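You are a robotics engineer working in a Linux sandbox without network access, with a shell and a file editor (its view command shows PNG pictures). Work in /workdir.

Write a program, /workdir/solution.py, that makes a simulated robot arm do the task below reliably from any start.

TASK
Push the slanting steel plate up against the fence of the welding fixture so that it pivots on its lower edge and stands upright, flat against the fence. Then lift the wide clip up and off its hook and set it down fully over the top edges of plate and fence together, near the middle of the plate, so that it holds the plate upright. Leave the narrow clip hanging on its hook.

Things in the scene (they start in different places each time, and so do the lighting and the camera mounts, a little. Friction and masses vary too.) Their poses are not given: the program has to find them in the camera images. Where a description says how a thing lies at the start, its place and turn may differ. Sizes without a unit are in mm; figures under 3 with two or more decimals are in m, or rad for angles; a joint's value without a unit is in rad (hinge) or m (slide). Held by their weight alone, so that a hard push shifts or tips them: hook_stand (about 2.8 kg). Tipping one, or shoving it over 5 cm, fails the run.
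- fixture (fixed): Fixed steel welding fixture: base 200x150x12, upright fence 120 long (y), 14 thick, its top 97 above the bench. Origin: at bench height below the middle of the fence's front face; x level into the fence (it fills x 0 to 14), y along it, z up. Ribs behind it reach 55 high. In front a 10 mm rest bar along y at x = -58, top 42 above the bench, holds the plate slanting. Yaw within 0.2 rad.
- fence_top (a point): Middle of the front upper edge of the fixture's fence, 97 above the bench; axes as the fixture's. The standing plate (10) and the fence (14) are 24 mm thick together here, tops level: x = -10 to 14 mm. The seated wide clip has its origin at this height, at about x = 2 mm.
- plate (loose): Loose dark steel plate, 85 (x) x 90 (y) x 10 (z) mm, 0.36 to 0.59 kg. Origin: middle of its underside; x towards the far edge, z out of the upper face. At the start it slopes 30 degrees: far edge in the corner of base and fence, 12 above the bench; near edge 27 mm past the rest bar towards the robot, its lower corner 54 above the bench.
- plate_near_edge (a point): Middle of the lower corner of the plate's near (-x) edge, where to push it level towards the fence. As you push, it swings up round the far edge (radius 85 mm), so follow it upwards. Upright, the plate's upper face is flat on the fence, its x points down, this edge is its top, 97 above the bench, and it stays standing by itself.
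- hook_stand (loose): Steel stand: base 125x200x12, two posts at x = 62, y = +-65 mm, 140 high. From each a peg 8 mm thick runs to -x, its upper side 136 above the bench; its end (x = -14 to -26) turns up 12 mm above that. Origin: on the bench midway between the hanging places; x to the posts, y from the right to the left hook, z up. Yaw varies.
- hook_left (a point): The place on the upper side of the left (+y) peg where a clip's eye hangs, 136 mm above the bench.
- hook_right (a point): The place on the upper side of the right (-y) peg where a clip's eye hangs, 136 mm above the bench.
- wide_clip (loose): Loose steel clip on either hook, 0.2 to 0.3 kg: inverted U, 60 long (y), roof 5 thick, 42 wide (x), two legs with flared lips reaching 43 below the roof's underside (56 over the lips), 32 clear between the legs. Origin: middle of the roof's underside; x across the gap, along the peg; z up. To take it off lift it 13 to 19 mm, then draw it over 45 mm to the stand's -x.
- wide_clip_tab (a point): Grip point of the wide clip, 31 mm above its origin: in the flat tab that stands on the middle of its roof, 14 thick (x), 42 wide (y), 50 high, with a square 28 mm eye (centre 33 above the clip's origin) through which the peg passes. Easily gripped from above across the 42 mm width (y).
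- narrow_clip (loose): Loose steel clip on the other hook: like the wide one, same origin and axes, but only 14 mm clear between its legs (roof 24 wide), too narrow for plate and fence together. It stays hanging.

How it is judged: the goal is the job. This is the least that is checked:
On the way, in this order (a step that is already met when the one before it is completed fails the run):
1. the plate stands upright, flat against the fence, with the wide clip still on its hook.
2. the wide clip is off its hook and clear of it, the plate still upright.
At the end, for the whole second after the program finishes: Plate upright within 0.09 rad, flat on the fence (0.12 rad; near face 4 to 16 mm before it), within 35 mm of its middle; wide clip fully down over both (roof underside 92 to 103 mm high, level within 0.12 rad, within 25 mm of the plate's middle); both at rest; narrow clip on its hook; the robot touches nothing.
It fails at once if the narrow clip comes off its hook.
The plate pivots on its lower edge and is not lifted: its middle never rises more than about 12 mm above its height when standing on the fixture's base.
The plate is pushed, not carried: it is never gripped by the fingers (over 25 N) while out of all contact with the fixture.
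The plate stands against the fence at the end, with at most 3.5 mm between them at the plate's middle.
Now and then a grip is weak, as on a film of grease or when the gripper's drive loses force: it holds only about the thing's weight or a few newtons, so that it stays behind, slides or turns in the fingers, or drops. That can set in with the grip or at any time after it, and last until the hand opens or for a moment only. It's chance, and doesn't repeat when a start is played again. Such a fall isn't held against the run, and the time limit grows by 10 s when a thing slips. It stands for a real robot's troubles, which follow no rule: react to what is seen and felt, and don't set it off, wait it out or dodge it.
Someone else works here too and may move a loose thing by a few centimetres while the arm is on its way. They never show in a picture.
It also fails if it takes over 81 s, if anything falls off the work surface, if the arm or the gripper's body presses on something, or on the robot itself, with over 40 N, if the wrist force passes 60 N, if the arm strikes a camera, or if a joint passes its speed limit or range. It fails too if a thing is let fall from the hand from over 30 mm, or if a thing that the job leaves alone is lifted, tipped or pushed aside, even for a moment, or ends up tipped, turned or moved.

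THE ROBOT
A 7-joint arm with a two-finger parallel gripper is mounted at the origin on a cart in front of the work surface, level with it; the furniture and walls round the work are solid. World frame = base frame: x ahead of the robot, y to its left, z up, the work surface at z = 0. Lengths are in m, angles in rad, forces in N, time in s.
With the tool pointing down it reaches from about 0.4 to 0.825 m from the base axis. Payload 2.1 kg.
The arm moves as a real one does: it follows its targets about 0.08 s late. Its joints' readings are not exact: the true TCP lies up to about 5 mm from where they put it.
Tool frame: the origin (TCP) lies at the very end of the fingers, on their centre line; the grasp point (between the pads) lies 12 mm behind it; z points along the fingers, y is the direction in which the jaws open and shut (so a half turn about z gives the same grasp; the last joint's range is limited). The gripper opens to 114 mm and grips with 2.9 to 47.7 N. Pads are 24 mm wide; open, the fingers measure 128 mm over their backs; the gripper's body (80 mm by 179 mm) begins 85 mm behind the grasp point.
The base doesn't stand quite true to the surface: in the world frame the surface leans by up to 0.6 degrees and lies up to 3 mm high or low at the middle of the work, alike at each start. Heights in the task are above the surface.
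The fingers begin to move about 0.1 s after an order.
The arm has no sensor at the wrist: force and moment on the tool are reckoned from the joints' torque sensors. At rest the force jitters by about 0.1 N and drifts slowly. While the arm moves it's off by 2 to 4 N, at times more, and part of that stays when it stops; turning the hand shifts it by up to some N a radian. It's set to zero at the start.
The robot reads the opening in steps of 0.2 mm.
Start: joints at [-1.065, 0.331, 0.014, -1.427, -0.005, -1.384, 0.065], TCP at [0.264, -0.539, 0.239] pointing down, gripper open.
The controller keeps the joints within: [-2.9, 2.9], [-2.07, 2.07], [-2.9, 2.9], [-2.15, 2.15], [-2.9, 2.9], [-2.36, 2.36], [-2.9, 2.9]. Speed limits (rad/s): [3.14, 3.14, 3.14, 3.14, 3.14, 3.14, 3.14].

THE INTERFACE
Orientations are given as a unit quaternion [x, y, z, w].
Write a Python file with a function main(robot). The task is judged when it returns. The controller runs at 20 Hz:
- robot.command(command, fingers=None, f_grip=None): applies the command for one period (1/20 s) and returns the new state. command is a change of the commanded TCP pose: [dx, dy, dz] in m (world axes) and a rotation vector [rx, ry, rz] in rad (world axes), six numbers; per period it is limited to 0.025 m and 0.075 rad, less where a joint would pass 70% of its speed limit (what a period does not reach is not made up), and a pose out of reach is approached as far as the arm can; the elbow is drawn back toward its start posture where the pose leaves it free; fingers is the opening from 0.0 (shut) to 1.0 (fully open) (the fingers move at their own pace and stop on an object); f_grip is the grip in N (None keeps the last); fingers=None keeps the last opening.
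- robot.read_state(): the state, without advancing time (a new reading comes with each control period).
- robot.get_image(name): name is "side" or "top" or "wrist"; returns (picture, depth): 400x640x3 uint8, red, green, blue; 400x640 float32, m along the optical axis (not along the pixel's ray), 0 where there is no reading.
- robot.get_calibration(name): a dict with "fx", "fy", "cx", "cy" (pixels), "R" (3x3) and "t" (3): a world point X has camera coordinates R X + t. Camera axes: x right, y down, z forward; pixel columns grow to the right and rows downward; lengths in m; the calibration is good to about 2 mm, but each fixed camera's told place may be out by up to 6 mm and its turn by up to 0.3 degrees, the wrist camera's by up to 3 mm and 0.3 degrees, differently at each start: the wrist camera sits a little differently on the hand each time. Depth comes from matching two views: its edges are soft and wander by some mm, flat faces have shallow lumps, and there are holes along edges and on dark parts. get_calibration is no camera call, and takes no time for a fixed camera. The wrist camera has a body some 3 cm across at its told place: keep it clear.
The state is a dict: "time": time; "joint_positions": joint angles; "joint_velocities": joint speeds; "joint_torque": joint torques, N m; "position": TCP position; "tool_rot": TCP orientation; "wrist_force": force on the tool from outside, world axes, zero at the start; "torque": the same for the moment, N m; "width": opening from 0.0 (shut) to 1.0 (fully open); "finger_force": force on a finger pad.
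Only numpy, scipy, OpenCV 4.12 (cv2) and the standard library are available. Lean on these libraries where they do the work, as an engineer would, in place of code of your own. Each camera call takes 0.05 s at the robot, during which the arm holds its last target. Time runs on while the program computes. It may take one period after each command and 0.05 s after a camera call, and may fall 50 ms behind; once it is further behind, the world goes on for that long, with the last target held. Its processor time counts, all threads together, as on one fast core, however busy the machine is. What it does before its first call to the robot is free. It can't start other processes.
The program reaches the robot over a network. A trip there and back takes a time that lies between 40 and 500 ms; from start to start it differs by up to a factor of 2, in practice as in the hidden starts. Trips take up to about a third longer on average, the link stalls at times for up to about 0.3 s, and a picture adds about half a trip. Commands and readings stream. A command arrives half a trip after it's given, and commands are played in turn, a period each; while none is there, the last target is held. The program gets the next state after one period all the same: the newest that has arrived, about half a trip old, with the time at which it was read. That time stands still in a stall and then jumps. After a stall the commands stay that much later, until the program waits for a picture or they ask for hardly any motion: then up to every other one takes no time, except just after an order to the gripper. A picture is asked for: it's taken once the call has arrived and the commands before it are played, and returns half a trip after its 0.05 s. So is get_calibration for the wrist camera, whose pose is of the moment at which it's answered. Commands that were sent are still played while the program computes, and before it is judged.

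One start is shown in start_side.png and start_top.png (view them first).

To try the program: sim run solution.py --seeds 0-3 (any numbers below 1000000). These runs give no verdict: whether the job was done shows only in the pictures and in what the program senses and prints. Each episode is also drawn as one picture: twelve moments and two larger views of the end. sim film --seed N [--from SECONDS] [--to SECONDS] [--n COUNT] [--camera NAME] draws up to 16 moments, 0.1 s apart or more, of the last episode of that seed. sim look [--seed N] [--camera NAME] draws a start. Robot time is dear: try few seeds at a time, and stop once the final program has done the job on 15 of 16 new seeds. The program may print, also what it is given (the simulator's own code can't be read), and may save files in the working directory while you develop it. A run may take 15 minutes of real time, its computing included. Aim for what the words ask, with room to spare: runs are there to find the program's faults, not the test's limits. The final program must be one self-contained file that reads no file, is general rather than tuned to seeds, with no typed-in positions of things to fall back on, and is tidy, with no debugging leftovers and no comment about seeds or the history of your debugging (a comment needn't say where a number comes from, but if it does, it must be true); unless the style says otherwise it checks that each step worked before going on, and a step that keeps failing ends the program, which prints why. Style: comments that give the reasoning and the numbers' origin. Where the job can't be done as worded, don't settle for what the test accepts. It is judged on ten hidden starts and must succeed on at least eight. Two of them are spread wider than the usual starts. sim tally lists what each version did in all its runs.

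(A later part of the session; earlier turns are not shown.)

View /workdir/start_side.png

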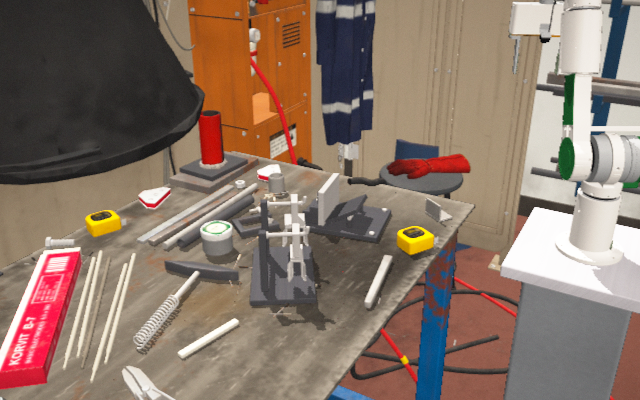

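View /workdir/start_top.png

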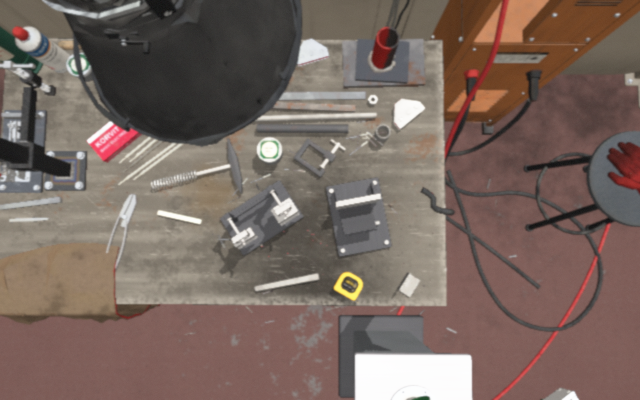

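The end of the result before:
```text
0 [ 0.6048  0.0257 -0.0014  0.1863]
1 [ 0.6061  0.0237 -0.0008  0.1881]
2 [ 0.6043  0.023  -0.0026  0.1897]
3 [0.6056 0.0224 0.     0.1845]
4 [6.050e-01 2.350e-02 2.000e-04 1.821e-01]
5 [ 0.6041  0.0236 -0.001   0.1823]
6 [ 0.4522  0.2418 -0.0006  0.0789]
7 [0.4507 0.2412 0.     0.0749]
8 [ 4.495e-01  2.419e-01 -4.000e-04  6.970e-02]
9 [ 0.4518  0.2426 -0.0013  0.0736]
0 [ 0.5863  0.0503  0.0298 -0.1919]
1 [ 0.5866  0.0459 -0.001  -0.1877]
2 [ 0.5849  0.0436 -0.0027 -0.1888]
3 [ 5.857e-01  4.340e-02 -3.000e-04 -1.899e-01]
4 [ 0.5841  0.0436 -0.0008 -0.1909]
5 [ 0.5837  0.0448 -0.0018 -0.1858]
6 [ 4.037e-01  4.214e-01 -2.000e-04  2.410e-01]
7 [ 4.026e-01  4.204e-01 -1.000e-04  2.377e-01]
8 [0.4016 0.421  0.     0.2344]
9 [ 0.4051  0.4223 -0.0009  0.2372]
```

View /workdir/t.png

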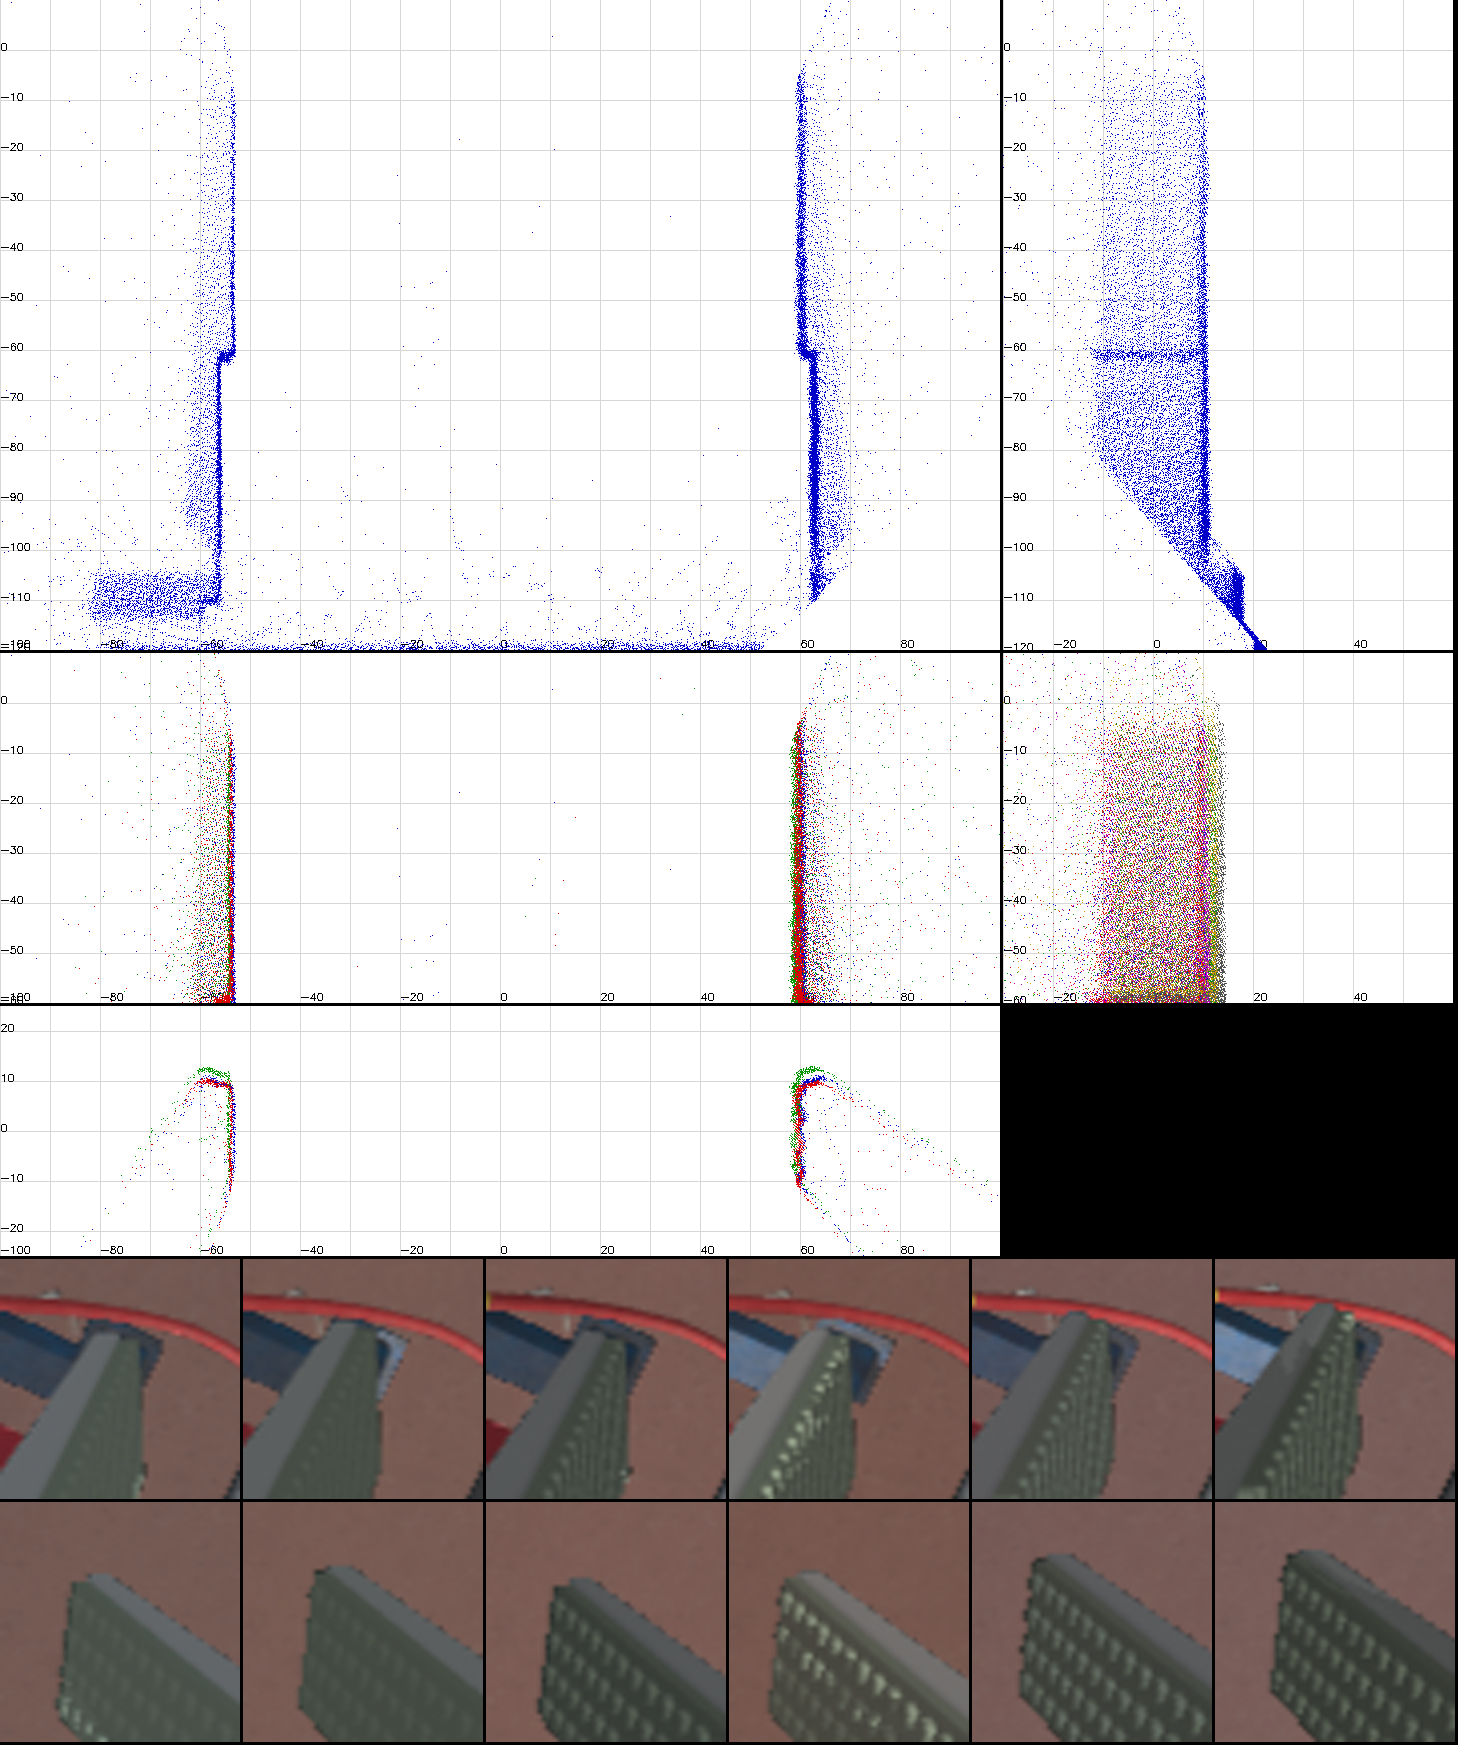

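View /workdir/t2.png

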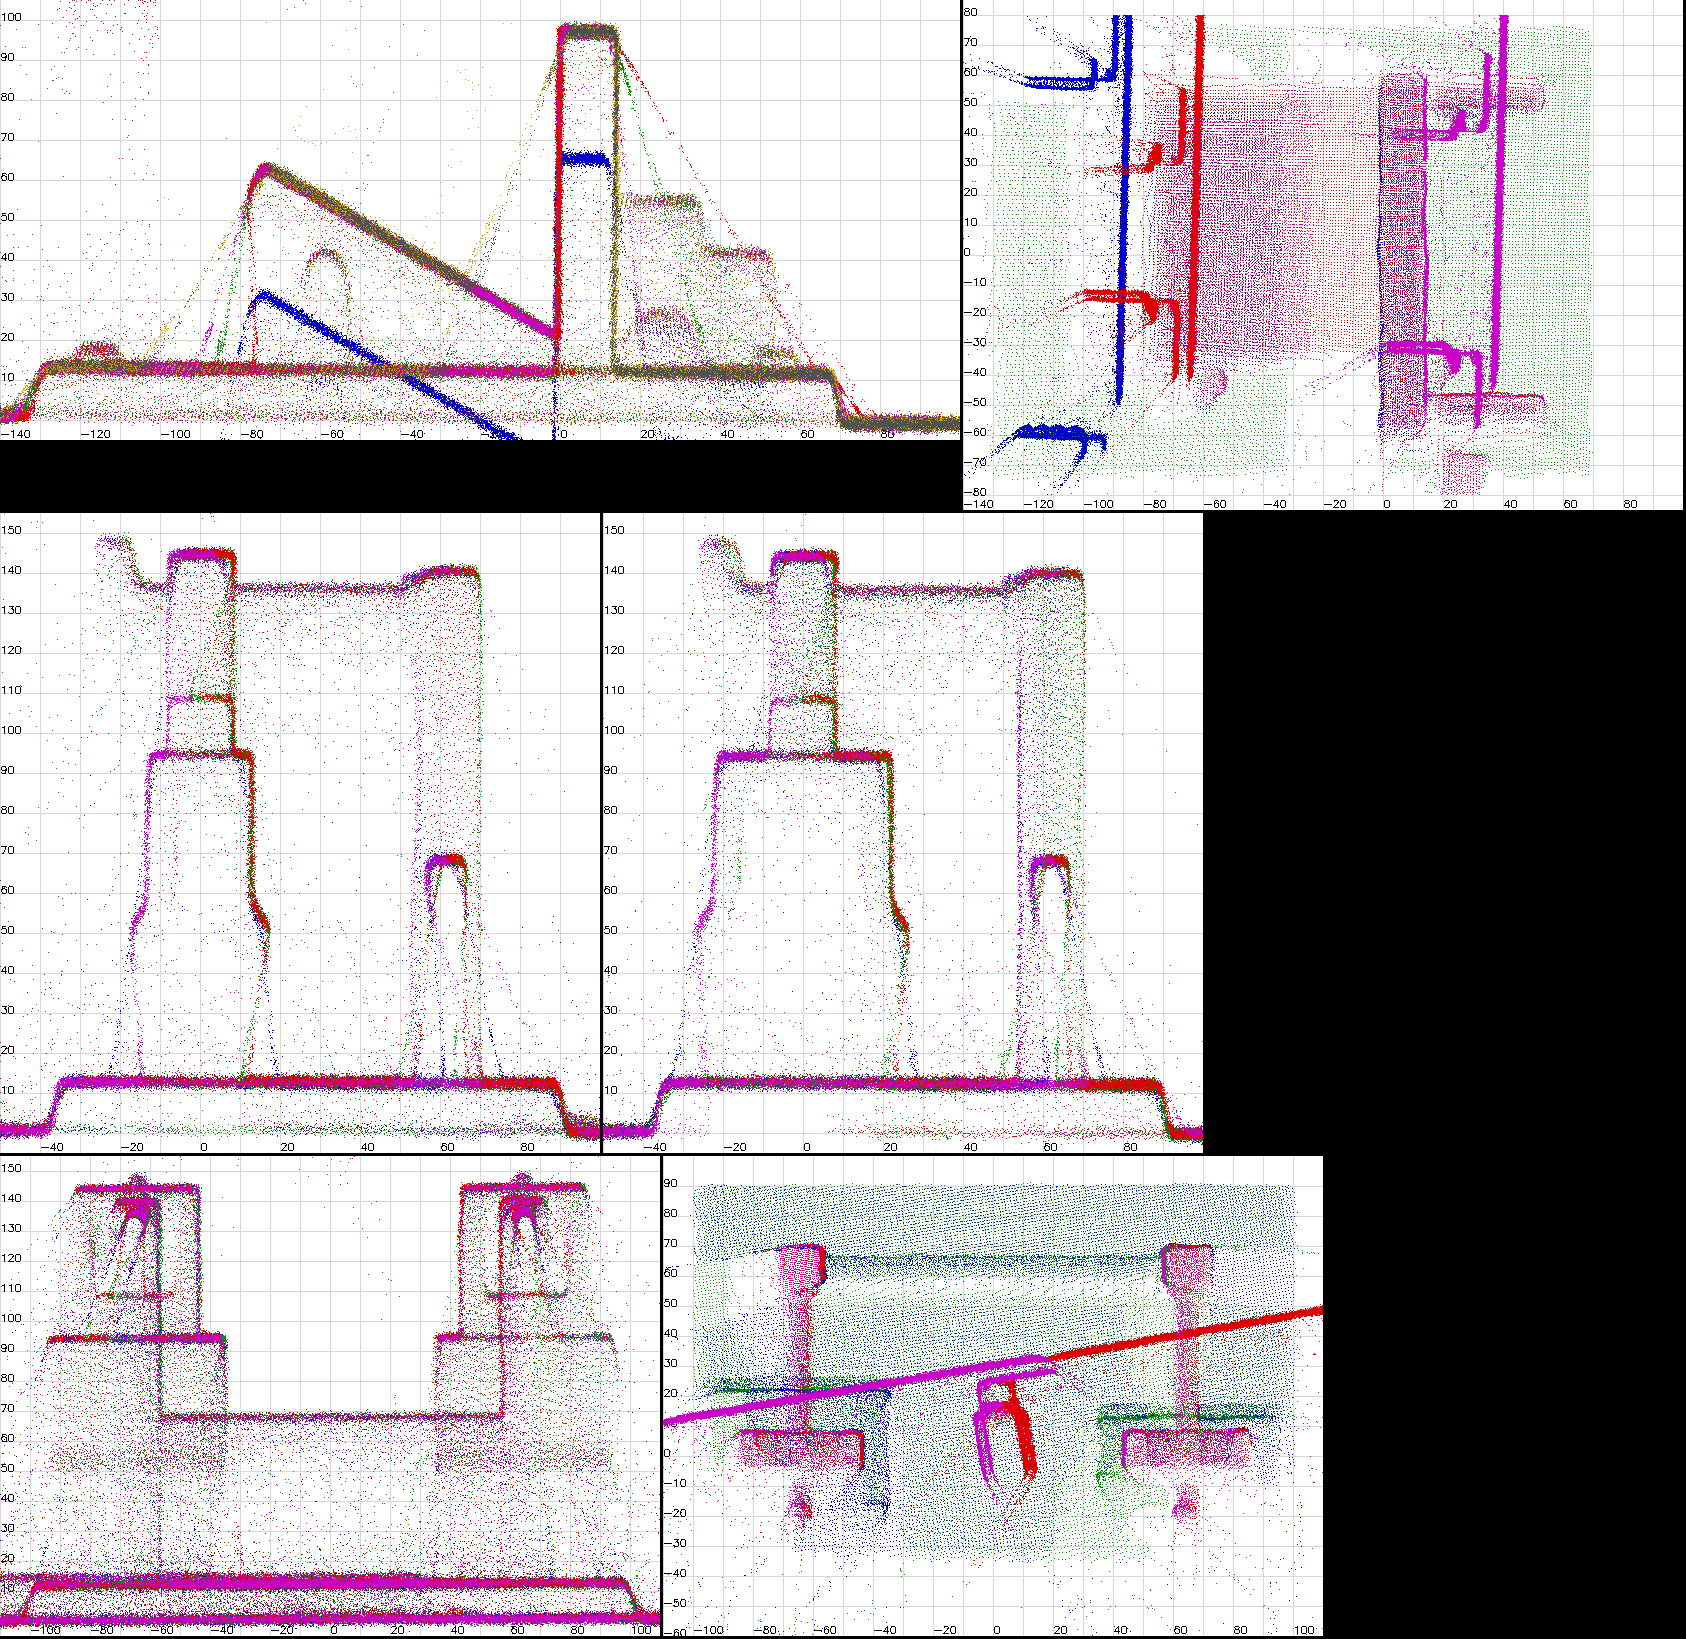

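```bash
cd /workdir; cat > p1.py <<'E'
"""Stand the plate against the fence and secure it with the wide clip.

The top camera says roughly where fixture and hook stand are. Everything that is
touched is then measured from close by, by fitting box models to the wrist
camera's depth picture, and is approached by a short move relative to the pose
of that picture, so the arm's absolute error (up to 5 mm) drops out. The camera's
own mounting error is taken out by fitting the fingers that it sees.

Poses are 4x4 matrices. Units are m, rad, N and s; the shapes are listed in mm.
"""
import itertools

import cv2
import numpy as np
from scipy.optimize import least_squares
from scipy.spatial.transform import Rotation

cv2.setNumThreads(1)    # the time of all threads is charged, so more gain nothing

MM = 0.001
PERIOD = 0.05           # the controller runs at 20 Hz
STROKE = 114 * MM       # the gripper's full opening
UP = np.array([0.0, 0.0, 1.0])


class Failure(Exception):
    """A step cannot be done; the program ends."""


class Retry(Exception):
    """The clip is not where it should be: let go, look again and start over."""


# ---------------------------------------------------------------- poses

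def make_pose(position=(0, 0, 0), rotvec=(0, 0, 0)):
    pose = np.eye(4)
    pose[:3, :3] = Rotation.from_rotvec(rotvec).as_matrix()
    pose[:3, 3] = position
    return pose


def offset(x=0.0, y=0.0, z=0.0):
    """A pure shift, given in mm."""
    return make_pose(np.array([x, y, z]) * MM)


def to_world(pose, points):
    return points @ pose[:3, :3].T + pose[:3, 3]


def to_local(pose, points):
    return (points - pose[:3, 3]) @ pose[:3, :3]


def relative(frame, pose):
    return np.linalg.inv(frame) @ pose


def place_mm(frame, pose):
    """The origin of `pose` as seen from `frame`, in mm."""
    return to_local(frame, pose[:3, 3]) / MM


def angle_between(a, b):
    return np.arccos(np.clip(a @ b, -1, 1))


def turn_between(a, b):
    return Rotation.from_matrix(relative(a, b)[:3, :3]).magnitude()


# Fingers down, jaws along the frame's y, wrist camera on the frame's +x side.
HAND_DOWN = make_pose(rotvec=(np.pi, 0, 0))
HALF_TURN = make_pose(rotvec=(0, 0, np.pi))


# ---------------------------------------------------------------- shapes

def box(x0, x1, y0, y1, z0, z1, pitch=0.0):
    """Pose and half sizes of a box, from its bounds in mm and a turn about y."""
    low, high = np.array([x0, y0, z0]) * MM, np.array([x1, y1, z1]) * MM
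    return make_pose((low + high) / 2, (0, pitch, 0)), abs(high - low) / 2


class Shape:
    """A union of boxes, kept as rectangular faces and as points on its surface."""

    def __init__(self, boxes, spacing=4 * MM):
        axes, centres, halves, points, normals = [], [], [], [], []
        for (pose, half), k, sign in itertools.product(boxes, range(3), (1, -1)):
            i, j = (k + 1) % 3, (k + 2) % 3
            u, v, normal = pose[:3, i], pose[:3, j], sign * pose[:3, k]
            centre = pose[:3, 3] + normal * half[k]
            axes.append([u, v, normal])
            centres.append(centre)
            halves.append([half[i], half[j], 0])
            a, b = np.meshgrid(*[np.linspace(-h, h, 2 * int(2 * h / spacing) + 3)[1::2]
                                 for h in (half[i], half[j])])
            points.append(centre + np.outer(a, u) + np.outer(b, v))
            normals.append(np.tile(normal, (a.size, 1)))
        self.axes, self.centres, self.halves = map(np.array, (axes, centres, halves))
        points, normals = np.vstack(points), np.vstack(normals)
        buried = np.any([(abs(to_local(pose, points + 0.5 * MM * normals)) < half).all(1)
                         for pose, half in boxes], axis=0)
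        self.points, self.normals = points[~buried], normals[~buried]
        self.low, self.high = points.min(0), points.max(0)

    def within(self, points, margin):
        """Which of the local points lie in the bounding box, grown by the margin."""
        return ((points > self.low - margin) & (points < self.high + margin)).all(1)

    def squared_distances(self, points, eye=None):
        """Points x faces. Given an eye, only the faces turned towards it count,
        which keeps a fit from snapping to the back of a thin wall."""
        faces = slice(None) if eye is None else ((eye - self.centres) * self.axes[:, 2]).sum(1) > 0
        total = 0
        for k in range(3):
            axis = self.axes[faces, k]
            along = points @ axis.T - (self.centres[faces] * axis).sum(1)
            total = total + np.maximum(abs(along) - self.halves[faces, k], 0) ** 2
        return total

    def distance(self, points, eye=None):
        return np.sqrt(self.squared_distances(points, eye).min(1))


def clip_shape(gap):
    inner, outer = gap / 2, gap / 2 + 5
    boxes = [box(-outer, outer, -30, 30, 0, 5),                               # roof
             box(-7, 7, -21, 21, 5, 19), box(-7, 7, -21, 21, 47, 55)]         # under, over the eye
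    for s in (1, -1):
        boxes += [box(-7, 7, s * 14, s * 21, 19, 47),                         # beside the eye
                  box(s * inner, s * outer, -30, 30, -32, 0),                 # leg
                  box(s * (inner + 3), s * (outer + 3), -30, 30, -43, -31, -s * 0.55)]   # lip
    return Shape(boxes)


# Sizes are the task's. What it leaves open (where the bases end, the ribs, posts
# and crossbar, the slant of lips and peg ends, the pads' length) was measured
# in wrist depth pictures.
FIXTURE = Shape([box(-130, 70, -75, 75, 0, 12), box(0, 14, -60, 60, 12, 97),
                 box(-63, -53, -50, 50, 32, 42)]
                + [part for s in (1, -1) for part in (
                    box(14, 36, s * 48, s * 58, 12, 55), box(36, 54, s * 48, s * 58, 12, 42))])
STAND = Shape([box(-36, 89, -100, 100, 0, 12), box(57, 67, -57, 57, 56, 68)]
              + [part for y in (65, -65) for part in (
                  box(54, 70, y - 8, y + 8, 12, 140), box(-14, 54, y - 4, y + 4, 128, 136),
                  box(-29, -11, y - 4, y + 4, 135, 143, np.pi / 4))])
PLATE = Shape([box(-42.5, 42.5, -45, 45, 0, 10)])
WIDE_CLIP, NARROW_CLIP = clip_shape(32), clip_shape(14)
# One finger, from the middle of its pad's end; y points away from the other finger.
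FINGER = Shape([box(-11, 11, 0, 3, -60, 0), box(-12, 12, 3, 8, -97, 0)])
# The gripper's body and the wrist camera, in the tool frame.
HAND_BODY = Shape([box(-40, 40, -90, 90, -200, -97), box(40, 95, -40, 0, -200, -160)])


def finger_poses(opening):
    half = make_pose((0, opening / 2, 0))
    return [half, HALF_TURN @ half]


def plate_at(slope, y=0.0):
    """The plate in the fixture's frame, with its far edge in the corner: the lower
    corner of that edge lies on the base, the upper one (10 mm on) on the fence."""
    corner = offset(-10 * np.sin(slope), y, 12)
    return corner @ make_pose(rotvec=(0, slope, 0)) @ offset(x=-42.5)


# A hanging clip's origin is 47 mm (eye centre 33 + half eye 14) under the peg's top at 136.
HANG_HEIGHT_MM = 89


def hanging(side, x=0.0):
    """A clip on the left (+1) or right (-1) hook, in the stand's frame."""
    return offset(x, 65 * side, HANG_HEIGHT_MM)


# ---------------------------------------------------------------- seeing

class View:
    """A depth picture as points in the world, and the fitting of shapes to them."""

    def __init__(self, depth, lens, camera):
        self.depth, self.lens, self.camera = depth, lens, camera
        self.eye = camera[:3, 3]
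        # Soft edges trail points through the air between a thing and what is behind
        # it. They look like a surface seen edge-on, so slopes over 10:1 are dropped.
        kernel = np.ones((3, 3), np.uint8)
        spread = cv2.dilate(depth, kernel) - cv2.erode(np.where(depth > 0, depth, 99), kernel)
        good = (depth > 0) & (depth < 2) & (spread < 10 * 2 * depth / lens["fx"])
        good[::2, ::2] = good[1::2, 1::2] = False       # half of the pixels are plenty
        v, u = np.nonzero(good)
        rays = np.c_[(u - lens["cx"]) / lens["fx"], (v - lens["cy"]) / lens["fy"], np.ones(len(u))]
        self.points = to_world(camera, rays * depth[v, u, None])

    def drop_hand(self, tool, opening):
        """Forget the points on the robot's own fingers and gripper."""
        x, y, z = to_local(tool, self.points).T
        beyond_pad = abs(y) - opening / 2
        finger = (abs(x) < 16 * MM) & (beyond_pad > -2 * MM) & (beyond_pad < 15 * MM) & (z < 2 * MM)
        self.points = self.points[~finger & (z > -75 * MM)]

    def search(self, model, yaws):
        """Rough pose on the bench of a thing given by its surface points, found by
        sliding its height map, at each yaw, over the height map of the picture."""
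        cell, radius = 5 * MM, 32                       # 32 cells hold either base at any yaw
        corner, size = np.array([0.1, -0.9]), (180, 360)    # all that the arm can reach ahead

        def height_map(points, corner, size):
            index = np.floor((points[:, :2] - corner) / cell).astype(int)
            # Nothing that is sought stands higher than 148 mm.
            keep = ((index >= 0) & (index < size)).all(1) & (points[:, 2] < 170 * MM)
            heights = np.zeros(size, np.float32)
            np.maximum.at(heights, tuple(index[keep].T), points[keep, 2].astype(np.float32))
            return cv2.morphologyEx(heights, cv2.MORPH_CLOSE, np.ones((3, 3), np.uint8))

        seen, found = height_map(self.points, corner, size), []
        for yaw in yaws:
            turned = to_world(make_pose(rotvec=yaw * UP), model)
            template = height_map(turned, -radius * cell, (2 * radius, 2 * radius))
            footprint = (template > 0).astype(np.float32)
            error = cv2.matchTemplate(seen, template, cv2.TM_SQDIFF, mask=footprint)
            least, _, (j, i), _ = cv2.minMaxLoc(error)
            found.append((least / (template ** 2).sum(), i + radius, j + radius, yaw))
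        _, i, j, yaw = min(found)
        return make_pose((*(corner + cell * np.array([i, j])), 0), yaw * UP)

    def fit(self, shape, pose, others=(), gates=(10 * MM, 5 * MM, 3 * MM), per_face=50):
        """Refine a pose against the points within ever narrower gates of the shape.
        Points nearer to one of the `others` (shape, pose) are left to those."""
        points = self.points[shape.within(to_local(pose, self.points), 2 * gates[0])]
        points = points[::len(points) // (120 * per_face) + 1]
        rival = np.full(len(points), np.inf)
        for other, where in others:
            rival = np.minimum(rival, other.distance(to_local(where, points),
                                                     to_local(where, self.eye)))
        for gate in gates:
            local, eye = to_local(pose, points), to_local(pose, self.eye)
            squares = shape.squared_distances(local, eye)
            face = squares.argmin(1)
            near = np.sqrt(squares.min(1)) < np.minimum(gate, rival)
            if near.sum() < 20:
                break
            # An equal share per face: the small side faces are what fixes x and y.
            groups = [local[near & (face == f)] for f in np.unique(face[near])]
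            sample = np.vstack([g[::len(g) // per_face + 1] for g in groups])

            def residuals(step):
                # The slight pull to zero pins directions that the picture leaves free.
                moved = to_local(make_pose(step[:3], step[3:]), sample)
                return np.r_[shape.distance(moved, eye), 0.2 * step[:3], 0.01 * step[3:]] / MM

            step = least_squares(residuals, np.zeros(6), loss="cauchy", f_scale=gate / MM / 3,
                                 x_scale=[0.01] * 3 + [0.2] * 3, ftol=0.01, max_nfev=8).x
            pose = pose @ make_pose(step[:3], step[3:])
        return pose

    def support(self, shape, pose):
        """How well the picture bears out a pose, 0 to 1: the surface points that are
        seen where they should be, against those that the camera sees through."""
        facing = to_local(pose, self.eye) - shape.points
        facing = (facing * shape.normals).sum(1) > 0.25 * np.linalg.norm(facing, axis=1)
        x, y, z = to_world(relative(self.camera, pose), shape.points[facing]).T
        u = np.rint(self.lens["fx"] * x / z + self.lens["cx"]).astype(int)
        v = np.rint(self.lens["fy"] * y / z + self.lens["cy"]).astype(int)
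        rows, columns = self.depth.shape
        inside = (z > 0) & (u >= 0) & (u < columns) & (v >= 0) & (v < rows)
        beyond = self.depth[v[inside], u[inside]] - z[inside]
        hits, misses = (abs(beyond) < 5 * MM).sum(), (beyond > 8 * MM).sum()
        return hits / (hits + misses + 10)              # the 10: a few hits prove nothing


def camera_pose(calibration):
    world_to_camera = make_pose(calibration["t"])
    world_to_camera[:3, :3] = calibration["R"]
    return np.linalg.inv(world_to_camera)


def tool_pose(state):
    return make_pose(state["position"], Rotation.from_quat(state["tool_rot"]).as_rotvec())


def correct_mount(depth, lens, mount, opening):
    """Shift the wrist camera's told pose on the hand until it sees the fingers where they are."""
    points = View(depth, lens, mount).points
    fingers = [(pose, points[FINGER.within(to_local(pose, points), 5 * MM) & (points[:, 2] > -70 * MM)])
               for pose in finger_poses(opening)]

    def residuals(shift):
        return np.concatenate([FINGER.distance(to_local(pose, seen + shift * MM),
                                               to_local(pose, mount[:3, 3]))
                               for pose, seen in fingers]) / MM

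    return offset(*least_squares(residuals, np.zeros(3), loss="soft_l1", f_scale=0.5).x) @ mount


def search_fixture(view):
    model = np.vstack([FIXTURE.points, to_world(plate_at(np.pi / 6), PLATE.points)])
    return view.search(model, np.arange(-0.4, 0.41, 0.05))      # twice the stated yaw range


def search_stand(view, yaws):
    # Which clip is the wide one is not known yet; the narrow outline lies within both.
    clips = [to_world(hanging(side), NARROW_CLIP.points) for side in (1, -1)]
    return view.search(np.vstack([STAND.points] + clips), yaws)


def find_plate(view, fixture):
    """The plate's pose, at whatever slope it leans in the fixture."""
    x, y, z = to_local(fixture, view.points).T / MM
    # Before the fence and above the rest bar (42 mm) there is only the plate.
    mine = (x > -100) & (x < -4) & (abs(y) < 90) & (z > 47) & (z < 102)
    if mine.sum() < 30:
        raise Failure("the plate is not seen in the fixture")
    middle = np.percentile(y[mine], [2, 98]).mean()
    guesses = [fixture @ plate_at(slope, middle) for slope in np.radians(np.arange(30, 91, 5))]
    seen = view.points[mine][::4]
    guess = min(guesses, key=lambda pose: np.minimum(
        PLATE.distance(to_local(pose, seen), to_local(pose, view.eye)), 5 * MM).mean())
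    return view.fit(PLATE, guess, [(FIXTURE, fixture)])


def find_hanging_clip(view, stand, side):
    """The wide clip's shape fitted to what hangs on one hook, wherever along the peg."""
    x, y, z = to_local(stand, view.points).T / MM
    # The top of the tab (144 mm) shows on both sides of the peg.
    aside = abs(y - 65 * side)
    top = (x > -25) & (x < 50) & (aside > 9) & (aside < 25) & (abs(z - 144) < 5)
    along = np.median(x[top]) if top.sum() > 10 else 0.0
    return view.fit(WIDE_CLIP, stand @ hanging(side, along), [(STAND, stand)])

E
cat > a.py <<'E'
from p1 import *
import pickle,glob,time
np.set_printoptions(precision=3,suppress=True,linewidth=200)
def sh(T): return str((T[:3,3]*1e3).round(1))+str(Rotation.from_matrix(T[:3,:3]).as_rotvec())
for f in sorted(glob.glob('d/p0*')):
    o=pickle.load(open(f,'rb')); im,d,c=o['wrist']; m=relative(tool_pose(o['s']),camera_pose(c)); t=time.process_time()
    m2=correct_mount(d,c,m,o['s']['width']*STROKE); t1=time.process_time()
    im,d,c=o['top']; v=View(d,c,camera_pose(c))
    print((m2-m)[:3,3]*1e3,sh(search_fixture(v)),sh(search_stand(v,np.arange(-1.5,1.51,.075))),t1-t,time.process_time()-t1)
for f in sorted(glob.glob('d/p1*')):
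    o=pickle.load(open(f,'rb'));im,d,c=o['top']; v=View(d,c,camera_pose(c)); F=search_fixture(v);S=search_stand(v,np.arange(-1.5,1.51,.075));print(sh(F),sh(S))
    for k,(im,d,c,s) in enumerate(o['v']):
        T=tool_pose(s);m=relative(T,camera_pose(c));m2=correct_mount(d,c,m,s['width']*STROKE)
        if k==0: M=m2
        t=time.process_time();v=View(d,c,T@M);v.drop_hand(T,s['width']*STROKE)
        if k<6:
            F2=v.fit(FIXTURE,F,[(PLATE,F@plate_at(np.pi/6))],gates=(.02,.01,.005,.003));P=find_plate(v,F2)
            print(k,(m2-m)[:3,3]*1e3,sh(F2),'%.2f'%v.support(FIXTURE,F2),sh(relative(F2,P)),'%.2f'%v.support(PLATE,P),'t%.2f'%(time.process_time()-t))
        else:
            S2=search_stand(v,np.arange(-.45,.46,.075));S2=v.fit(STAND,S2,[(WIDE_CLIP,S2@hanging(q)) for q in (1,-1)])
            C=[find_hanging_clip(v,S2,q) for q in (1,-1)]
            print(k,sh(S2),'%.2f'%v.support(STAND,S2),[(sh(relative(S2,c_)),'%.2f'%v.support(WIDE_CLIP,c_)) for c_ in C],'t%.2f'%(time.process_time()-t))
for p,s in o['log'][45:90]: print(round(s['time'],2),p*1e3,(s['position']-p)*1e3,s['wrist_force'],round(s['width'],3))
E
OPENBLAS_NUM_THREADS=1 python3 a.py
```

```text
[ 1.563 -3.317  1.396] [595.  50.   0.][ 0.    0.   -0.25] [410. 430.   0.][0.    0.    0.225] 0.05996948900000004 0.3389431889999999
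[-0.417 -2.346  2.054] [620.  60.   0.][0.   0.   0.05] [525. 275.   0.][ 0.    0.   -0.15] 0.055822237 0.35004226699999996
[ 2.11  -2.798  0.094] [625. 100.   0.][ 0.   0.  -0.2] [490. 370.   0.][ 0.     0.    -0.075] 0.06827022799999982 0.2896981890000001
[ 0.806 -0.186  1.515] [605.  30.   0.][0.  0.  0.2] [450. 250.   0.][0.    0.    0.075] 0.04219808700000005 0.27840194100000004
[-0.746 -2.421 -2.005] [570.  95.   0.][ 0.   0.  -0.2] [455. 335.   0.][ 0.     0.    -0.075] 0.06206128300000002 0.29146815300000006
[-2.018 -3.17  -1.013] [570.  25.   0.][ 0.   0.  -0.1] [475. 370.   0.][ 0.   0.  -0.3] 0.0693907079999998 0.28950137
[605.  30.   0.][0.  0.  0.2] [450. 250.   0.][0.    0.    0.075]
0 [ 0.763 -0.172  1.376] [604.2  27.2  -2.5][0.007 0.012 0.184] 0.97 [-41.2  -2.4  32.8][-0.002  0.512 -0.005] 0.95 t0.06
1 [ 0.921 -0.031  1.173] [605.6  26.9  -2.1][0.008 0.01  0.185] 0.93 [-41.4  -4.1  33.2][-0.006  0.517  0.002] 0.95 t0.06
2 [ 0.85  -0.104  1.097] [604.7  22.3  -3.4][0.    0.013 0.188] 0.97 [-41.1  -0.9  32.9][ 0.006  0.516 -0.002] 0.96 t0.06
3 [ 0.88  -0.011  1.256] [603.3  24.   -1.2][0.004 0.012 0.165] 0.92 [-39.4  -3.4  32.7][0.004 0.522 0.017] 0.97 t0.06
4 [ 0.845 -0.14   1.357] [605.3  23.5  -1. ][0.005 0.007 0.182] 0.96 [-41.6  -0.3  33.6][ 0.003  0.513 -0.001] 0.94 t0.06
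5 [ 0.873 -0.749  3.712] [604.2  24.2  -2.3][0.002 0.007 0.19 ] 0.96 [-40.4  -4.   32.7][0.003 0.519 0.008] 0.93 t0.06
6 [452.4 242.3  -1.4][0.002 0.007 0.075] 0.92 [('[-0.5 65.4 89.1][-0.014  0.002  0.067]', '0.75'), ('[ -0.  -64.9  88.6][-0.006 -0.04  -0.002]', '0.36')] t0.14
7 [449.9 241.   -0.3][0.002 0.017 0.082] 0.91 [('[ 2.  65.3 88.4][ 0.005 -0.015 -0.008]', '0.89'), ('[ -3.9 -64.3  89.2][-0.005  0.094 -0.019]', '0.57')] t0.20
8 [450.7 242.7  -0.9][0.003 0.011 0.067] 0.91 [('[-0.7 64.8 88.8][ 0.007 -0.004  0.012]', '0.89'), ('[ -4.2 -65.4  89.6][-0.008  0.105  0.009]', '0.67')] t0.20
9 [452.6 242.   -1.5][-0.002  0.009  0.074] 0.91 [('[-0.6 64.7 88.9][-0.007  0.003  0.004]', '0.88'), ('[  4.  -64.9  89.6][-0.017 -0.107  0.021]', '0.62')] t0.19
[595.  50.   0.][ 0.    0.   -0.25] [410. 430.   0.][0.    0.    0.225]
0 [ 1.546 -3.318  1.362] [586.9  51.4  -3.3][ 0.007  0.008 -0.194] 0.97 [-42.1   9.5  33.1][-0.005  0.51   0.003] 0.96 t0.06
1 [ 1.6   -1.095  1.281] [588.1  49.1  -2.3][ 0.007  0.006 -0.189] 0.98 [-41.7   9.8  32.9][-0.002  0.523  0.002] 0.97 t0.06
2 [ 1.599 -1.145  1.141] [586.7  46.4  -3.5][-0.001  0.009 -0.18 ] 0.96 [-41.8  11.5  33.2][0.002 0.511 0.002] 0.96 t0.05
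3 [ 1.524 -1.136  1.094] [588.5  48.6  -1.7][ 0.007  0.008 -0.212] 0.94 [-43.    8.3  32.7][-0.008  0.519  0.026] 0.97 t0.06
4 [ 1.465 -3.244  4.309] [586.1  47.7  -2.1][ 0.006  0.007 -0.19 ] 0.96 [-41.9   5.5  33.1][ 0.001  0.53  -0.   ] 0.91 t0.06
5 [ 1.464 -1.606  2.08 ] [586.7  49.8  -3.2][ 0.007  0.008 -0.221] 0.93 [-42.3   9.2  32.7][-0.015  0.519  0.034] 0.95 t0.06
6 [404.9 425.4  -1.4][0.005 0.006 0.241] 0.91 [('[-1.8 66.  88.6][-0.004  0.047 -0.001]', '0.25'), ('[ -1.8 -64.9  89.2][-0.002 -0.011 -0.01 ]', '0.83')] t0.14
7 [404.  424.2  -1.6][ 0.004 -0.001  0.237] 0.93 [('[-2.9 65.4 90. ][-0.001  0.118  0.003]', '0.72'), ('[  0.7 -64.8  89.5][-0.008  0.003  0.008]', '0.89')] t0.16
8 [401.6 425.5  -0.7][0.005 0.011 0.23 ] 0.91 [('[-3.6 64.1 89.4][0.006 0.11  0.033]', '0.60'), ('[  1.4 -65.4  89.1][ 0.003 -0.007 -0.001]', '0.92')] t0.15
9 [406.4 425.4  -1.2][0.001 0.004 0.241] 0.92 [('[ 3.9 65.6 89.8][-0.012 -0.116  0.005]', '0.64'), ('[ -0.9 -64.7  89. ][-0.007  0.005  0.003]', '0.89')] t0.15
2.46 [469.963  40.04  202.159] [-20.461 -43.037   4.631] [-3.989  0.135 -1.595] 0.999
2.52 [472.85   48.178 201.676] [-18.021 -37.926   4.318] [-3.463 -1.174 -2.017] 0.999
2.57 [475.405  55.383 201.248] [-16.802 -34.559   4.165] [-2.687 -0.651 -0.908] 0.999
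2.61 [477.613  61.607 200.878] [-16.139 -32.584   4.034] [-2.465 -0.708 -1.313] 0.999
2.67 [479.456  66.804 200.569] [-14.344 -27.355   3.739] [-3.051 -0.181 -1.392] 0.999
2.72 [480.919  70.928 200.324] [-13.004 -23.485   3.492] [-3.804  0.048 -2.411] 0.999
2.77 [481.984  73.931 200.146] [-11.588 -19.395   3.265] [-3.562 -0.228 -2.05 ] 0.999
2.82 [482.635  75.767 200.037] [ -9.873 -14.972   3.076] [-4.041 -1.083 -1.208] 0.999
2.87 [482.856  76.39  200.   ] [-7.862 -9.845  2.893] [-4.683 -1.405 -1.087] 0.999
2.9 [482.856  76.39  200.   ] [-6.515 -6.977  2.758] [-3.394 -0.894 -1.104] 0.999
2.96 [482.856  76.39  200.   ] [-4.691 -3.611  2.536] [-3.078 -0.438 -0.566] 0.999
3.02 [482.856  76.39  200.   ] [-3.504 -2.007  2.341] [-3.392 -0.503 -1.098] 0.999
3.07 [482.856  76.39  200.   ] [-2.965 -1.822  2.234] [-2.61  -0.217 -1.358] 0.999
3.12 [482.856  76.39  200.   ] [-2.657 -2.267  2.173] [-2.5   -0.422 -1.585] 0.999
3.17 [482.856  76.39  200.   ] [-2.432 -2.764  2.17 ] [-2.736 -0.495 -1.859] 0.999
3.22 [482.856  76.39  200.   ] [-2.237 -3.268  2.156] [-2.558 -0.582 -1.239] 0.999
3.26 [482.856  76.39  200.   ] [-2.139 -3.69   2.145] [-2.551 -0.333 -1.151] 0.999
3.32 [482.856  76.39  200.   ] [-1.985 -4.25   2.136] [-2.835 -0.466 -1.174] 0.999
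3.37 [482.856  76.39  200.   ] [-1.938 -4.658  2.121] [-3.064 -0.758 -1.016] 0.999
3.77 [482.714  76.421 198.834] [-1.894 -3.157  3.287] [-3.468 -0.579 -1.641] 0.999
3.82 [482.315  76.51  195.569] [-1.5   -2.969  6.561] [-3.193 -0.676 -1.416] 0.999
3.86 [481.703  76.645 190.554] [-0.906 -2.908 11.575] [-3.62  -0.946 -1.299] 0.999
3.92 [480.92   76.819 184.14 ] [-0.219 -2.892 17.639] [-3.581 -0.648 -1.56 ] 0.999
3.96 [480.01   77.02  176.676] [ 0.602 -2.882 24.422] [-3.858 -0.724 -0.67 ] 0.987
4.02 [479.013  77.241 168.513] [ 2.096 -2.68  29.506] [-4.288  0.612  0.042] 0.936
4.05 [477.974  77.471 160.   ] [ 3.397 -2.592 34.626] [-4.085  0.688 -0.511] 0.899
4.12 [476.935  77.702 151.487] [ 4.28  -2.293 34.04 ] [-2.71  -0.174 -0.478] 0.823
4.17 [475.939  77.922 143.324] [ 3.591 -2.501 34.294] [-3.913  0.819 -0.633] 0.763
4.21 [475.028  78.124 135.86 ] [ 3.144 -2.696 34.798] [-3.183  0.98  -0.909] 0.714
4.25 [474.246  78.297 129.446] [ 2.696 -2.794 34.082] [-2.106 -0.234 -0.016] 0.665
4.31 [473.634  78.433 124.431] [ 1.76  -2.742 29.195] [-2.558 -0.402 -2.732] 0.595
4.37 [473.235  78.521 121.166] [ 0.606 -2.657 23.863] [-4.774 -0.808 -3.004] 0.527
4.42 [473.093  78.553 120.   ] [-0.316 -2.457 18.141] [-4.845 -0.005 -2.99 ] 0.468
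4.45 [473.093  78.553 120.   ] [-0.897 -2.23  13.869] [-3.928 -0.521 -2.919] 0.427
4.52 [473.093  78.553 120.   ] [-1.809 -1.707  7.001] [-4.126 -1.095 -1.258] 0.369
4.57 [473.093  78.553 120.   ] [-2.32  -1.13   3.888] [-3.778 -1.01  -1.225] 0.357
4.62 [473.093  78.553 120.   ] [-2.597 -0.712  2.608] [-4.76 -0.54 -1.05] 0.353
4.67 [473.093  78.553 120.   ] [-2.142 -1.361  2.397] [-4.567 -1.066 -1.072] 0.351
4.72 [473.093  78.553 120.   ] [-1.933 -1.904  2.217] [-4.393 -0.612 -0.474] 0.351
4.77 [473.093  78.553 120.   ] [-2.17  -2.213  1.965] [-4.53  -0.746 -0.883] 0.351
4.81 [473.093  78.553 120.   ] [-2.541 -2.454  1.756] [-4.749 -0.725 -0.818] 0.351
4.87 [473.093  78.553 120.   ] [-2.979 -2.764  1.428] [-4.648 -0.876 -0.816] 0.351
4.92 [473.093  78.553 120.   ] [-3.373 -2.966  1.149] [-4.207 -0.387 -0.865] 0.351
5.32 [473.235  78.521 119.563] [-2.591 -2.894  2.386] [-5.089 -1.046 -1.207] 0.351
5.37 [473.634  78.433 118.338] [-2.904 -2.795  3.658] [-4.875 -0.89  -1.037] 0.351
```

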